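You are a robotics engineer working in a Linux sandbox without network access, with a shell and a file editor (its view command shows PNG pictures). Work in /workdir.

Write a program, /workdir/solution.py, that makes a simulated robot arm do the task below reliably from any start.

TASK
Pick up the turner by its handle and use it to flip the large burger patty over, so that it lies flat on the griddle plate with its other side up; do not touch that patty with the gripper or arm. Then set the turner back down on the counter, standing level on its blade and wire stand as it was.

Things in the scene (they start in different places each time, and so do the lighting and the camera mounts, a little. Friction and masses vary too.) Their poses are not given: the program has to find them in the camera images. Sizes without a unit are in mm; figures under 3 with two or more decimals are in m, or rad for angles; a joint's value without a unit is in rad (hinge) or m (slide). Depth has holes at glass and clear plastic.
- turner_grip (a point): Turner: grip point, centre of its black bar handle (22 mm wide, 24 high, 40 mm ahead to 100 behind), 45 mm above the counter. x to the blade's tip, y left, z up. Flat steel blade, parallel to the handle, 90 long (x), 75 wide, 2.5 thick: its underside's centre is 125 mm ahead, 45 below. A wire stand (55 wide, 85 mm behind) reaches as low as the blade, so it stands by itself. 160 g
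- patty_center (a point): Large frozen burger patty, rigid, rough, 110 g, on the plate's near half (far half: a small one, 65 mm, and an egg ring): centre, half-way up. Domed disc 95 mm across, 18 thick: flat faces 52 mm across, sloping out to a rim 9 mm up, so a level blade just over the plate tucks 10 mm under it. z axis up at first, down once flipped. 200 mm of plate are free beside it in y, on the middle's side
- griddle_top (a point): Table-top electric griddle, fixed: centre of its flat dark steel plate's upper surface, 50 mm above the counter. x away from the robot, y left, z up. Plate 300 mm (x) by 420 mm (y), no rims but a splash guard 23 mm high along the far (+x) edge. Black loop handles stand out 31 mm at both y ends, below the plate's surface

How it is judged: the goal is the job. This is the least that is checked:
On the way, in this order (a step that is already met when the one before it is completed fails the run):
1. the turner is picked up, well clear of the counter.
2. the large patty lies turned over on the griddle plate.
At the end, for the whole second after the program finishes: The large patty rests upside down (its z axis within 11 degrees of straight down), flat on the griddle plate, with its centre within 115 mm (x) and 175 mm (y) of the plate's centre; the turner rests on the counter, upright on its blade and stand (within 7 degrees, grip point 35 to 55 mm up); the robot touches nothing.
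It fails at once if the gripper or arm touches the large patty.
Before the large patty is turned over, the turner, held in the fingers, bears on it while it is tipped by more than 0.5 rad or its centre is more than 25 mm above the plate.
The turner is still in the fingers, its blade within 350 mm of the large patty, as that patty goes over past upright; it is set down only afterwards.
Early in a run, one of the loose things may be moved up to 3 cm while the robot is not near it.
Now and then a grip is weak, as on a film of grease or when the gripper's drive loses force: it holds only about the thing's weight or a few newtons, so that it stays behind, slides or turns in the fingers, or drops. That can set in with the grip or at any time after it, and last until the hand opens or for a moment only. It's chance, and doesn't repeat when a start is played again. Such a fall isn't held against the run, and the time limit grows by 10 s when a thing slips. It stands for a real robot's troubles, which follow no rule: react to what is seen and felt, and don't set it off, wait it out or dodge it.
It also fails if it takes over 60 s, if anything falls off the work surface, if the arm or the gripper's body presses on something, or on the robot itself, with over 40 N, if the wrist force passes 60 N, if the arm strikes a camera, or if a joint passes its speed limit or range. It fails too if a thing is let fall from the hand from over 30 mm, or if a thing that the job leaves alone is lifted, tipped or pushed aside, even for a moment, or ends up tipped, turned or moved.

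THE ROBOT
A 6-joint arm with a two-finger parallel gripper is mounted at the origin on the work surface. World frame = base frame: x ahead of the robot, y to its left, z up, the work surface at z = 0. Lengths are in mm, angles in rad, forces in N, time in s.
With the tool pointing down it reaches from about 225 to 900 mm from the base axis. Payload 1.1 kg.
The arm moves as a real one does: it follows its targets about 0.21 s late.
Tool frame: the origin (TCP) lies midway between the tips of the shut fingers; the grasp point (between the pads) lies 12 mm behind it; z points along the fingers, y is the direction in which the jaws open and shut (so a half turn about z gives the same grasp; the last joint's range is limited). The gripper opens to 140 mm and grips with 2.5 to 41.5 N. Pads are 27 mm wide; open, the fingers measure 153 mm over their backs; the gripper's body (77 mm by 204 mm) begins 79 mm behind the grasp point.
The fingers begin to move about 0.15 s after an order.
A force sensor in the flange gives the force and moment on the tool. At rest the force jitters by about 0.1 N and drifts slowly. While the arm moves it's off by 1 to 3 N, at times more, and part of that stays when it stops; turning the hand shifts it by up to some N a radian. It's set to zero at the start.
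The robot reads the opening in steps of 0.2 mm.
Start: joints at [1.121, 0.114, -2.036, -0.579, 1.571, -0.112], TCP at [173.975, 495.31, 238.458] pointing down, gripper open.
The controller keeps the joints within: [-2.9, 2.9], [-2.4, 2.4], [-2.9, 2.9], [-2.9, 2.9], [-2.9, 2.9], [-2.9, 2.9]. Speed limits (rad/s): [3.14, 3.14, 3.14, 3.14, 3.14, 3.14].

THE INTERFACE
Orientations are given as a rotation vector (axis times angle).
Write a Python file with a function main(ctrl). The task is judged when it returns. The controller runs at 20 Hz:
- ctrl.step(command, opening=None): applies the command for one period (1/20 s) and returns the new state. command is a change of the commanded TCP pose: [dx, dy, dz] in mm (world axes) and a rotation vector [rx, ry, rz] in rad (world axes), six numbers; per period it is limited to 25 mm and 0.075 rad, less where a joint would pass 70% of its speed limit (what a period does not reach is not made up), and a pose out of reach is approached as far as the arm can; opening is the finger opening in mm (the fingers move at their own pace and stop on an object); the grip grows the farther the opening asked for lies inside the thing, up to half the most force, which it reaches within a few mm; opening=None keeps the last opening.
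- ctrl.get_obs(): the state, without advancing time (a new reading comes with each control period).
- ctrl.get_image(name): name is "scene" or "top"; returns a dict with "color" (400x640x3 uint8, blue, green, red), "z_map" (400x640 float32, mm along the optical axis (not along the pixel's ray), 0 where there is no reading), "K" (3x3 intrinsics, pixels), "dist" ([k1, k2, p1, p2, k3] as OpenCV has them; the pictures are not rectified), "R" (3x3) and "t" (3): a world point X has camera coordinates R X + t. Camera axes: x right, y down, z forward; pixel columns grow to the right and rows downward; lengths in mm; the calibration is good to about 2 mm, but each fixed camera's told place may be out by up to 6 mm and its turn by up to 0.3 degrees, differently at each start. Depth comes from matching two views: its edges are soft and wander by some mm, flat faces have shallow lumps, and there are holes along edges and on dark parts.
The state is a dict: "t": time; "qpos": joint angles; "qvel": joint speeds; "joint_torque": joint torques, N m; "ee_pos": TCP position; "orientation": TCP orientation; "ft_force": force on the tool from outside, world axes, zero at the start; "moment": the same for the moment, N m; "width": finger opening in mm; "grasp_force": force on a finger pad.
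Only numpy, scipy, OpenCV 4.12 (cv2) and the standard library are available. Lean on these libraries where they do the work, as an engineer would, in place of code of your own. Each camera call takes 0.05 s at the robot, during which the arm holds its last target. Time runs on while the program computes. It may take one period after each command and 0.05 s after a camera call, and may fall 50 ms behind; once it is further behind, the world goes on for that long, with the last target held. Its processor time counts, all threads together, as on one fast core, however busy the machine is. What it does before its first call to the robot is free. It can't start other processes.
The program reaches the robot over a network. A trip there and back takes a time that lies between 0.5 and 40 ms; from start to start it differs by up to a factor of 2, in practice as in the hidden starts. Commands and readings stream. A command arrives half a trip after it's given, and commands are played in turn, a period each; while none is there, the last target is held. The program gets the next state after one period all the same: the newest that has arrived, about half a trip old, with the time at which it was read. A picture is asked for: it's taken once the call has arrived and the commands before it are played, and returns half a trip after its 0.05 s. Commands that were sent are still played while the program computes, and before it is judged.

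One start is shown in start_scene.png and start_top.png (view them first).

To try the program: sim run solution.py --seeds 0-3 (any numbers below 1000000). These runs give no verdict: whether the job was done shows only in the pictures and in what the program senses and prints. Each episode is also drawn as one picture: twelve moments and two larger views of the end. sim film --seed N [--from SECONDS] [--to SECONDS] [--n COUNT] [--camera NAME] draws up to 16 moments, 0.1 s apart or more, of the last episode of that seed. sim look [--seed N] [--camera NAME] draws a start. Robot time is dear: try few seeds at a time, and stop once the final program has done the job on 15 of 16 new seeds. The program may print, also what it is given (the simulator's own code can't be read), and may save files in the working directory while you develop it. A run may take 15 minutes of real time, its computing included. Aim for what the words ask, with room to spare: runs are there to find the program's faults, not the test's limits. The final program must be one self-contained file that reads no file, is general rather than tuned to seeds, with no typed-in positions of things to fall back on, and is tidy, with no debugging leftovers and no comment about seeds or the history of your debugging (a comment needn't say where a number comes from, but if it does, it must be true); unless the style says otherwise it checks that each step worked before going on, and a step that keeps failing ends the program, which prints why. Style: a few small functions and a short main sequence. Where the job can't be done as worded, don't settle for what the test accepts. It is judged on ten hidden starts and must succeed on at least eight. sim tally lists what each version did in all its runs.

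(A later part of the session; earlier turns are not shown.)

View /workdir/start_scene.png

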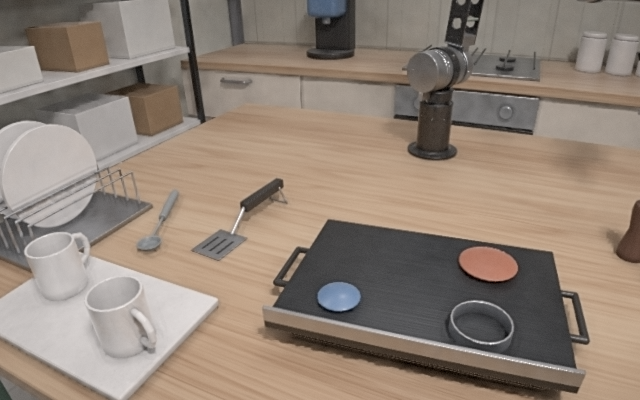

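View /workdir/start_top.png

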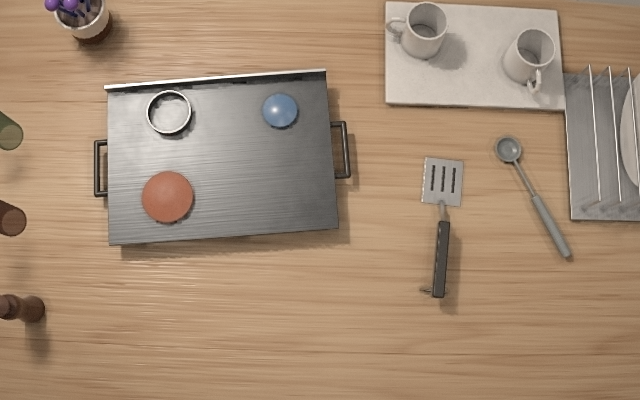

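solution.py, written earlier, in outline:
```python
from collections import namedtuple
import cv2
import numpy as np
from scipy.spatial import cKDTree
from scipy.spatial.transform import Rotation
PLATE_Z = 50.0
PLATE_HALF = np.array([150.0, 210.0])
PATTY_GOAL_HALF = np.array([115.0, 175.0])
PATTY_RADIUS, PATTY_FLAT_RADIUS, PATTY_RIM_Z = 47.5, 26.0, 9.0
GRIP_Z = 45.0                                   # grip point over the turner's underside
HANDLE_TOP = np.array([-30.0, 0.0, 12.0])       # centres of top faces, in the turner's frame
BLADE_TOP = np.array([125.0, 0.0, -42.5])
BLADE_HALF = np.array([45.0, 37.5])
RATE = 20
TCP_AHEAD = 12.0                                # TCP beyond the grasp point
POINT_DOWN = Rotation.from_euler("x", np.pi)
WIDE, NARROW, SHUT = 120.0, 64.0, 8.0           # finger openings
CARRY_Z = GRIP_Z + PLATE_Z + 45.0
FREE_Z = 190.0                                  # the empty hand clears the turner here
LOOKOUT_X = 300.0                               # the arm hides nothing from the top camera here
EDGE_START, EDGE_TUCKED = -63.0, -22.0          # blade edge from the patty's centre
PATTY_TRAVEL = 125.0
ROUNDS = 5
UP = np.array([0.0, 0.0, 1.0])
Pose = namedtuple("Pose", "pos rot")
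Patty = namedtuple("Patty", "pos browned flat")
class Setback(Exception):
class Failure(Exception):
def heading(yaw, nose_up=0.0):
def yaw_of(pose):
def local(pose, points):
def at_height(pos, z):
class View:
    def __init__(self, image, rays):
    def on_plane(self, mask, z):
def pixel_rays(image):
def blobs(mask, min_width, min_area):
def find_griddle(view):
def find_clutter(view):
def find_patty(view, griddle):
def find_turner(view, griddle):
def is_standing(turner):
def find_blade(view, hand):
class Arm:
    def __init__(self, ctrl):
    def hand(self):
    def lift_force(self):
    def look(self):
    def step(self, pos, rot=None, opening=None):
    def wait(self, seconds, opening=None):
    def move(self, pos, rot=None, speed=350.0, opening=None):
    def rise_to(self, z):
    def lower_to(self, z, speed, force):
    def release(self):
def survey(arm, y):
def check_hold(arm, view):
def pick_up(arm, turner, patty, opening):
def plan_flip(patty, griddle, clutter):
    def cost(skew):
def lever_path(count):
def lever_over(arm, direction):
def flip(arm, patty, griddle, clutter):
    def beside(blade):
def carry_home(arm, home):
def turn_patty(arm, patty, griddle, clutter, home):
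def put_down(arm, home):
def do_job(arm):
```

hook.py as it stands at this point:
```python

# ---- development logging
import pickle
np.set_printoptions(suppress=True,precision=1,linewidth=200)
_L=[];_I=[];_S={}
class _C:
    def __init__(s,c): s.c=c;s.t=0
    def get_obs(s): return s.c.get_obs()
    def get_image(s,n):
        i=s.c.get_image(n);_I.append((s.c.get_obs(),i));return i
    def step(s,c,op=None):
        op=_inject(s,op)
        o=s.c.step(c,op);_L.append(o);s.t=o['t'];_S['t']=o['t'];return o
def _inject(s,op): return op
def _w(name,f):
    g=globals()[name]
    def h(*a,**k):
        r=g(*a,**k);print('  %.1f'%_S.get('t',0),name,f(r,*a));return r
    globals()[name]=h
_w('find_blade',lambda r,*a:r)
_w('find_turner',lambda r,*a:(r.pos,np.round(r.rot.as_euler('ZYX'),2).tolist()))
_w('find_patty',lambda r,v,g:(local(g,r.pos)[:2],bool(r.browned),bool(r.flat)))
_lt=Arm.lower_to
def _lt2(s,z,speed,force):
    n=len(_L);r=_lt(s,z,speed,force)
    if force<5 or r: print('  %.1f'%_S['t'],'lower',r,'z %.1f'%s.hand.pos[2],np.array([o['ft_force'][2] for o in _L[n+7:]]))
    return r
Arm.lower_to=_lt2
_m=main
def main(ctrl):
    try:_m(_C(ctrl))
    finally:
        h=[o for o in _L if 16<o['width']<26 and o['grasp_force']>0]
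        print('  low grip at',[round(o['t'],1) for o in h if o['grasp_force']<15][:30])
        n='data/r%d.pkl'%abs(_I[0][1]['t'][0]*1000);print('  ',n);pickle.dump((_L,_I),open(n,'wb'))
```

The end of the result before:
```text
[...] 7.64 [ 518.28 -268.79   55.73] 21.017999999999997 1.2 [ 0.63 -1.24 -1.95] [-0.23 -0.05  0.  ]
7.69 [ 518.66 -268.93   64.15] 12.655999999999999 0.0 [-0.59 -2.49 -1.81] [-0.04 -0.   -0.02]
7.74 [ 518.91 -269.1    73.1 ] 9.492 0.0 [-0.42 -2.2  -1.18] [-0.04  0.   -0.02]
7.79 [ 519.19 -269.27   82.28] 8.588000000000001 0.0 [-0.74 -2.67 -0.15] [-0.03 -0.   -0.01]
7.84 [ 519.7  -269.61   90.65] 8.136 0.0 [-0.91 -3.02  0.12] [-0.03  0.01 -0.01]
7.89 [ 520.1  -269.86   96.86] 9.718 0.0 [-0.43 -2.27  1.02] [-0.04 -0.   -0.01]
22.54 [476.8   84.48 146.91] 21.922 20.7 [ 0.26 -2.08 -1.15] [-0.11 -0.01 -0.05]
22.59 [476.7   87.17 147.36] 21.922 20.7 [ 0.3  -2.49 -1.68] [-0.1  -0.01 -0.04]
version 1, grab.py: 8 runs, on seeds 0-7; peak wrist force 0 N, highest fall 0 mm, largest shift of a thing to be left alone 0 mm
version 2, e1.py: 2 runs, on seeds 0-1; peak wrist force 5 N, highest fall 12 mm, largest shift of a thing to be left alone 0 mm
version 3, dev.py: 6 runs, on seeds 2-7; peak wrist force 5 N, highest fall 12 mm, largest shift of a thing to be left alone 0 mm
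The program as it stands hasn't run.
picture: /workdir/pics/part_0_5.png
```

```bash
cd /workdir; cat > inj.sh <<'E'
# usage: inj.sh name function delay opening duration seed
cat solution.py hook.py > inj_$1.py
cat >> inj_$1.py <<F
_g=$2
def $2(*a,**k):
    _S.setdefault('t0',_S['t']+$3);return _g(*a,**k)
def _inject(s,op):
    if 't0' not in _S or s.t<_S['t0'] or _S.get('over'): return op
    if op is not None: _S['over']=1;return op
    if s.t>_S['t0']+$5: _S['over']=1;return SHUT
    return $4
F
sim run inj_$1.py --seeds $6 | cut -c1-170
E
sed -i "s/np.array(\[o\['ft_force'\]\[2\] for o in _L\[n+7:\]\])/np.array([o['ft_force'][2] for o in _L[-8:]])/" hook.py
bash inj.sh a lever_over 2.0 30 0.3 10; bash inj.sh b lever_over 0.3 21.8 99 11;  bash inj.sh c flip 1.3 30 0.3 12; bash inj.sh d carry_home 0.5 30 0.3 13
```

```text
seed 10: ran (39.58 s, 0.15 s of it while the program computed)
  peaks (forces smoothed over 0.04 s; joint_speed as a share of its limit): {'wrist_N': 4.6, 'joint_speed': 0.53}
  printed:
      0.0 find_turner (array([ 490.1, -296.4,   45. ]), [0.21, 0.0, 0.0])
      3.4 find_turner (array([ 500.1, -316.1,   45. ]), [0.21, 0.0, 0.0])
      3.4 find_patty (array([-67. , -72.3]), False, True)
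      8.3 find_blade [118.6  -1.5 -44.7]
      9.9 find_blade [117.4  -1.3 -45.7]
      9.9 find_patty (array([-66.9, -72.3]), False, True)
      12.7 lower True z 95.5 [-0.9 -0.6 -1.1 -0.9 -1.2  0.2  1.4  2.7]
      14.8 find_blade [119.5  -7.1 -45.9]
    15.3 s: the turner slipped out of the fingers
      17.4 find_turner (array([501. ,   1.2,  65.1]), [-0.19, -0.3, 0.0])
      17.4 find_patty (array([-71.7, -52.2]), False, False)
      22.8 find_blade [130.2  -2.5 -42. ]
      23.4 find_blade [127.7  -2.8 -42.5]
      23.4 find_patty (array([-73.3, -55.2]), False, True)
      26.2 lower True z 92.7 [-1.4 -1.  -1.4 -1.1 -0.1  0.7  2.   2.7]
      28.3 find_blade [128.4  -4.2 -43.8]
      28.9 find_blade [127.6  -3.5 -44. ]
      33.0 find_patty (array([-81. ,  68.4]), True, True)
      33.0 find_blade [125.7  -1.6 -42.1]
      38.1 find_turner (array([ 505.8, -313.7,   45. ]), [0.19, 0.0, 0.0])
      38.1 find_patty (array([-81.1,  68.6]), True, True)
    done: the patty lies turned over at [-81.  69.] on the plate, the turner stands
      low grip at [20.8]
       data/r93773.pkl
seed 10 drawn, picture: /workdir/pics/film_17_10.png
1 run
seed 11: ran (45.66 s, 0.14 s of it while the program computed)
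  peaks (forces smoothed over 0.04 s; joint_speed as a share of its limit): {'wrist_N': 3.66, 'joint_speed': 0.53}
  printed:
      0.0 find_turner (array([ 479. , -314.8,   45. ]), [-0.02, 0.0, 0.0])
      3.5 find_turner (array([ 474.3, -289.3,   45. ]), [-0.03, 0.0, 0.0])
      3.5 find_patty (array([-78.8, -70.7]), False, True)
      8.3 find_blade [124.4  -0.3 -43.8]
      10.0 find_blade [120.4  -1.3 -44.4]
      10.0 find_patty (array([-78.7, -70.4]), False, True)
      12.6 lower True z 95.3 [-0.6 -1.  -0.7 -0.9 -0.6  1.2  2.   3.2]
      14.7 find_blade [122.9  -4.8 -47.6]
    16.3 s: the grip is weak
      18.3 find_blade [123.4  -0.9 -42.2]
      23.2 find_turner (array([ 473. , -288.4,   45. ]), [-0.06, 0.0, 0.0])
      23.2 find_patty (array([-79.7, -53.7]), False, True)
      27.8 find_blade [127.6  -2.  -43.8]
      29.7 find_blade [125.6  -0.7 -44.2]
      29.7 find_patty (array([-79.3, -53.3]), False, True)
      32.2 lower True z 95.7 [-0.3 -0.6 -0.6 -0.8 -0.9  0.1  1.6  2.4]
      34.3 find_blade [122.8  -3.4 -46.9]
      34.9 find_blade [120.8  -4.2 -45. ]
      39.1 find_patty (array([-78. ,  66.7]), True, True)
      39.1 find_blade [127.   -0.3 -43. ]
      44.2 find_turner (array([ 474.5, -287.6,   45. ]), [-0.04, 0.0, 0.0])
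      44.2 find_patty (array([-78.1,  66.6]), True, True)
    done: the patty lies turned over at [-78.  67.] on the plate, the turner stands
      low grip at [13.2, 13.3, 13.3, 13.4, 13.4, 13.5, 13.5, 13.6, 13.6, 13.7, 13.7, 13.8, 13.8, 13.9, 13.9, 14.0, 14.0, 14.1, 14.1, 14.2, 14.2, 14.3, 14.3, 14.4, 14.4, 1
       data/r48893.pkl
seed 11 drawn, picture: /workdir/pics/film_18_11.png
1 run
seed 12: ran (45.32 s, 0.14 s of it while the program computed)
  peaks (forces smoothed over 0.04 s; joint_speed as a share of its limit): {'wrist_N': 3.18, 'joint_speed': 0.51}
  printed:
      0.0 find_turner (array([ 505.8, -228.3,   45. ]), [-0.22, 0.0, 0.0])
      3.1 find_turner (array([ 493.3, -219.3,   45. ]), [-0.21, 0.0, 0.0])
      3.1 find_patty (array([-70.7, -53.4]), False, True)
      8.0 find_blade [122.9   3.6 -44.5]
      9.6 find_blade None
    9.7 s: the turner does not sit right in the fingers
    10.0 s: the turner slipped out of the fingers
      12.1 find_turner (array([469.3,  35.7,  63.4]), [-0.12, -0.31, 0.0])
      12.1 find_patty (array([-70.7, -53.5]), False, True)
      17.2 find_blade [120.2   0.7 -37.9]
      17.7 find_blade [120.6   1.4 -38.9]
      17.7 find_patty (array([-70.5, -53.4]), False, True)
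      20.4 lower True z 89.8 [-0.6 -0.8 -0.8 -0.7 -0.1  0.3  2.2  3.2]
      22.5 find_blade [119.5  -1.5 -39.9]
      23.2 find_blade [120.2  -2.8 -39.8]
      27.1 find_patty (array([-91.8,  66.8]), True, True)
      27.1 find_blade [117.5   1.9 -38.8]
      32.3 find_turner (array([ 487.3, -215.2,   38.4]), [-0.24, 0.1, 0.0])
      32.3 find_patty (array([-91.8,  66.8]), True, True)
      37.2 find_blade None
    37.3 s: the turner does not sit right in the fingers
      37.8 find_blade None
      43.9 find_turner (array([ 499.5, -216.7,   45. ]), [-0.23, 0.0, 0.0])
      43.9 find_patty (array([-91.8,  66.8]), True, True)
    done: the patty lies turned over at [-92.  67.] on the plate, the turner stands
      low grip at []
       data/r75416.pkl
seed 12 drawn, picture: /workdir/pics/film_19_12.png
1 run
seed 13: stopped at 60.00 s: out of time (60.0 s, 0.07 s of it while the program computed)
  peaks (forces smoothed over 0.04 s; joint_speed as a share of its limit): {'wrist_N': 4.81, 'joint_speed': 0.53}
  printed:
      0.0 find_turner (array([ 511.7, -305.7,   45. ]), [0.02, 0.0, 0.0])
      3.4 find_turner (array([ 508.8, -333.9,   45. ]), [0.02, 0.0, 0.0])
      3.4 find_patty (array([-78.2,  89.9]), False, True)
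      8.4 find_blade [126.    0.6 -43.6]
      11.9 find_blade [123.1   0.9 -43.4]
      11.9 find_patty (array([-78.2,  89.8]), False, True)
      14.5 lower True z 95.5 [-0.5 -0.8 -1.1 -0.4 -0.1  1.   2.7  3.2]
      16.6 find_blade [124.1   9.  -46.6]
      17.2 find_blade [124.1   7.1 -46.3]
    20.2 s: the turner slipped out of the fingers
      22.3 find_turner (array([519. , 143.9,  76.3]), [0.33, -0.41, 0.0])
      22.3 find_patty (array([-91.6, -28.7]), False, True)
      28.4 find_blade [120.5   0.3 -40.2]
      29.7 find_blade [118.7   2.4 -38.6]
      29.7 find_patty (array([-90.8, -24. ]), False, True)
      32.1 lower True z 91.4 [-1.4 -0.8 -0.5 -0.7 -0.7  1.   1.8  2.3]
      34.2 find_blade [119.4  -1.9 -42.4]
      34.9 find_blade [119.   -1.1 -39.8]
      39.4 find_patty (array([-81. ,  94.8]), False, True)
    the patty did not go over
      39.4 find_blade [121.5   1.5 -37. ]
      43.0 find_blade [118.8   0.9 -38.6]
      43.0 find_patty (array([-81. ,  94.7]), False, True)
      45.6 lower True z 91.0 [-1.1 -0.9 -1.  -1.2 -1.3  1.1  1.7  2.5]
      47.7 find_blade [118.3   6.6 -41.4]
      48.3 find_blade [116.7   6.4 -41.7]
      52.9 find_patty (array([-86.2, -21.1]), False, True)
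    the patty did not go over
      52.9 find_blade [119.9   0.7 -38.1]
    53.0 s: the patty does not go over with this grip
      52.9 find_blade [120.4  -0.7 -37.8]
      58.3 find_turner (array([ 504.4, -330.2,   45. ]), [0.02, 0.0, 0.0])
      58.3 find_patty (array([-86.1, -21. ]), False, True)
      low grip at [7.2, 25.9]
       data/r55769.pkl
seed 13 drawn, picture: /workdir/pics/film_20_13.png
1 run
```

```bash
cd /workdir; cat > t2.py <<'E'
from solution import *
import pickle,glob
np.set_printoptions(suppress=True,precision=2,linewidth=200)
rows=[]
for f in sorted(glob.glob('data/r*.pkl')):
    L,I=pickle.load(open(f,'rb'));rays=pixel_rays(I[0][1]);g=find_griddle(View(I[0][1],rays));row=[];print(f)
    for o,im in I:
        v=View(im,rays)
        try:p=find_patty(v,g)
        except Setback: continue
        if not p.flat: continue
        xy=v.on_plane(np.ones((400,640),bool),59).reshape(400,640,2);r=np.linalg.norm(xy-p.pos[:2],axis=2)
        a=r<26;b=(r>40)&(r<46)
        if len(row) and np.linalg.norm(p.pos-last)<60 and o is not I[-1][0]: continue
        last=p.pos
        print('  %.1f'%o['t'],p.browned,np.median(v.color[a],0),np.median(v.color[b],0),np.median(v.redness[a]),np.median(v.redness[b]),np.percentile(v.redness[r<50],95))
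        y,x=np.unravel_index(r.argmin(),r.shape);row.append(cv2.resize(v.color[y-40:y+40,x-40:x+40],None,fx=2,fy=2))
    rows.append(np.vstack((row+[row[0]*0]*5)[:5]))
cv2.imwrite('c.png',np.hstack(rows))
E
python3 t2.py; sim film --seed 12 --from 27 --to 43 --n 16
```

View /workdir/c.png

View /workdir/pics/film_20_13.png

```text
data/r113768.pkl
  0.1 False [ 93. 119. 191.] [ 95. 117. 178.] 71.0 62.0 73.0
  20.0 True [ 81.  99. 134.] [ 91.5 109.  150.5] 35.0 42.0 46.0
  25.3 True [ 75.  92. 124.] [ 83. 101. 140.] 33.0 40.0 44.0
data/r48893.pkl
  0.1 False [ 89. 117. 185.] [ 94. 118. 177.] 69.0 60.0 70.0
  39.1 True [ 68.  84. 112.] [ 81.  98. 135.] 28.0 37.0 40.0
  44.3 True [ 79.  98. 131.] [ 92. 113. 156.] 32.0 42.0 45.0
data/r55769.pkl
  0.1 False [104. 127. 186.] [100. 121. 174.] 58.0 54.0 62.0
  22.4 False [ 81.  96. 129.] [ 82.  98. 133.] 31.0 29.0 39.0
  39.5 False [107. 131. 191.] [104.  125.5 179.5] 60.0 55.0 64.0
  53.0 False [ 87.  103.  137.5] [ 94. 112. 153.] 34.0 41.0 42.0
  58.4 False [ 84. 100. 133.] [ 91. 108. 149.] 33.0 40.0 41.0
data/r62489.pkl
  0.1 False [100. 128. 193.] [101. 125. 184.] 64.0 57.0 67.0
  25.8 True [ 94. 112. 146.] [100. 120. 163.] 33.0 43.0 44.0
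  31.0 True [ 91. 108. 141.] [ 95. 115. 156.] 32.0 42.0 43.0
data/r63687.pkl
  0.1 False [105. 138. 212.] [112. 139. 203.] 74.0 65.0 75.0
  19.6 True [ 82. 100. 130.] [107. 129. 176.] 30.0 46.0 48.0
  24.9 True [ 78.  95. 124.] [102. 123. 168.] 29.0 44.0 47.0
data/r67998.pkl
  0.1 False [105. 133. 207.] [109.  133.5 200. ] 74.0 65.0 77.0
  21.9 True [ 82.  99. 134.] [100. 120. 169.] 35.0 48.0 49.0
  27.2 True [ 79.  95. 130.] [ 96. 115. 164.] 34.0 47.0 48.0
data/r75416.pkl
  0.1 False [104. 133. 202.] [108. 133. 193.] 69.0 60.0 71.0
  27.1 True [ 80.5  95.  123. ] [101. 121. 160.] 27.0 41.0 44.0
  43.9 True [ 80.  95. 123.] [102. 120. 160.] 27.0 41.0 44.0
data/r84494.pkl
  0.1 False [101. 129. 203.] [105. 129. 194.] 72.0 64.0 76.0
  20.5 True [ 77.  94. 127.] [100.  119.5 167. ] 33.0 46.0 48.0
  25.7 True [ 72.  88. 120.] [103. 121. 165.] 32.0 44.0 46.0
data/r85150.pkl
  0.1 False [ 91. 119. 192.] [ 95. 118. 183.] 73.0 65.0 75.0
  20.6 True [ 75.  92. 122.] [ 97.  116.5 162. ] 29.0 46.0 49.0
  25.8 True [ 70.  86. 113.] [ 89. 108. 152.] 27.0 43.0 46.0
data/r93773.pkl
  0.1 False [ 92. 119. 188.] [ 97. 119. 180.] 69.0 60.0 70.0
  33.1 True [ 72.  86. 115.] [ 92.  109.5 151.5] 29.0 41.0 43.0
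  38.2 True [ 70.  83. 111.] [ 87.5 103.5 143.5] 28.0 40.0 42.0
picture: /workdir/pics/part_1_12.png
```

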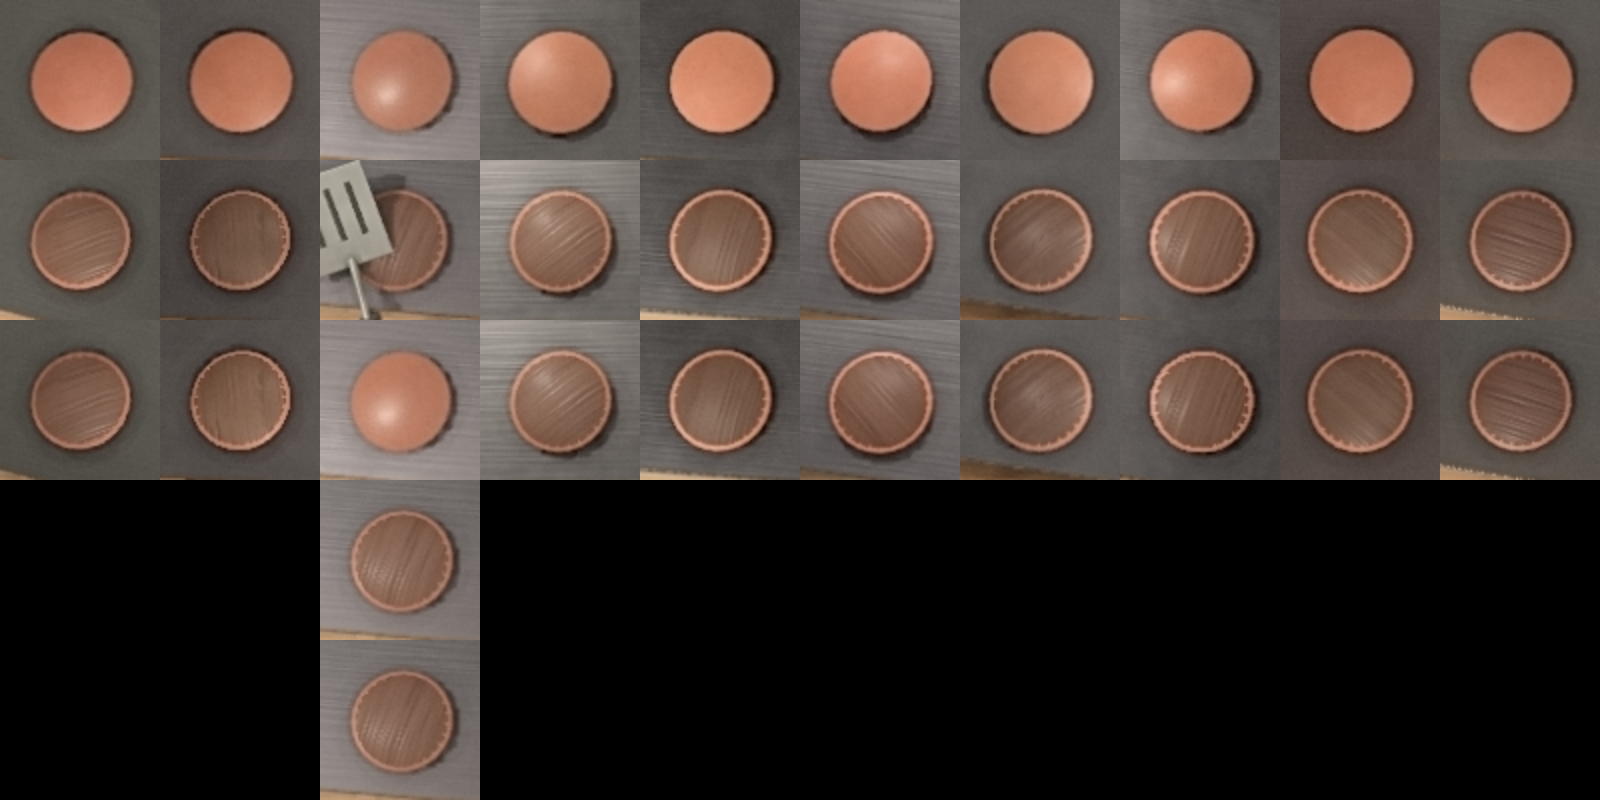

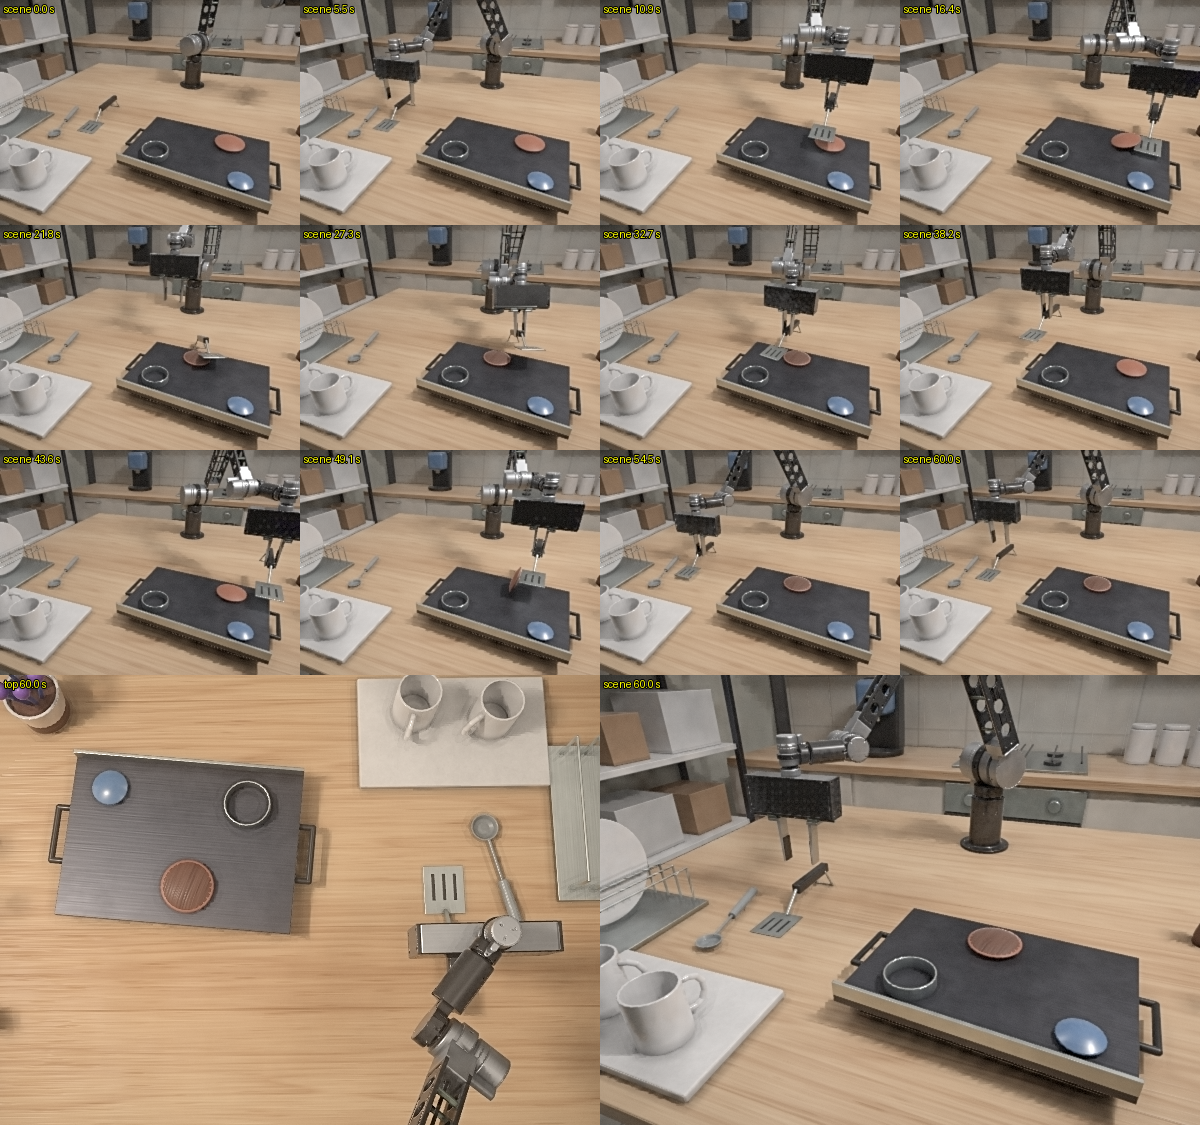

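View /workdir/pics/part_1_12.png

```bash
cd /workdir; cat > t3.py <<'E'
from solution import *
import pickle,glob
np.set_printoptions(suppress=True,precision=2,linewidth=200)
T=[]
for f,ts in (('r75416',(3.2,12.2,32.4,37.3,43.9)),('r55769',(22.4,)),('r93773',(17.4,))):
  L,I=pickle.load(open('data/%s.pkl'%f,'rb'));rays=pixel_rays(I[0][1])
  for t in ts:
    o,im=min(I,key=lambda e:abs(e[0]['t']-t));v=View(im,rays)
    c=cv2.applyColorMap(np.clip((np.nan_to_num(v.height)+10)*255/140,0,255).astype('u1'),cv2.COLORMAP_TURBO)
    x=330 if t in(3.2,32.4,37.3,43.9) else 170
    T.append(cv2.resize(np.vstack([v.color[130:350,x:x+140],c[130:350,x:x+140]]),None,fx=2,fy=2))
cv2.imwrite('c.png',np.hstack(T))
E
python3 t3.py
```

View /workdir/c.png

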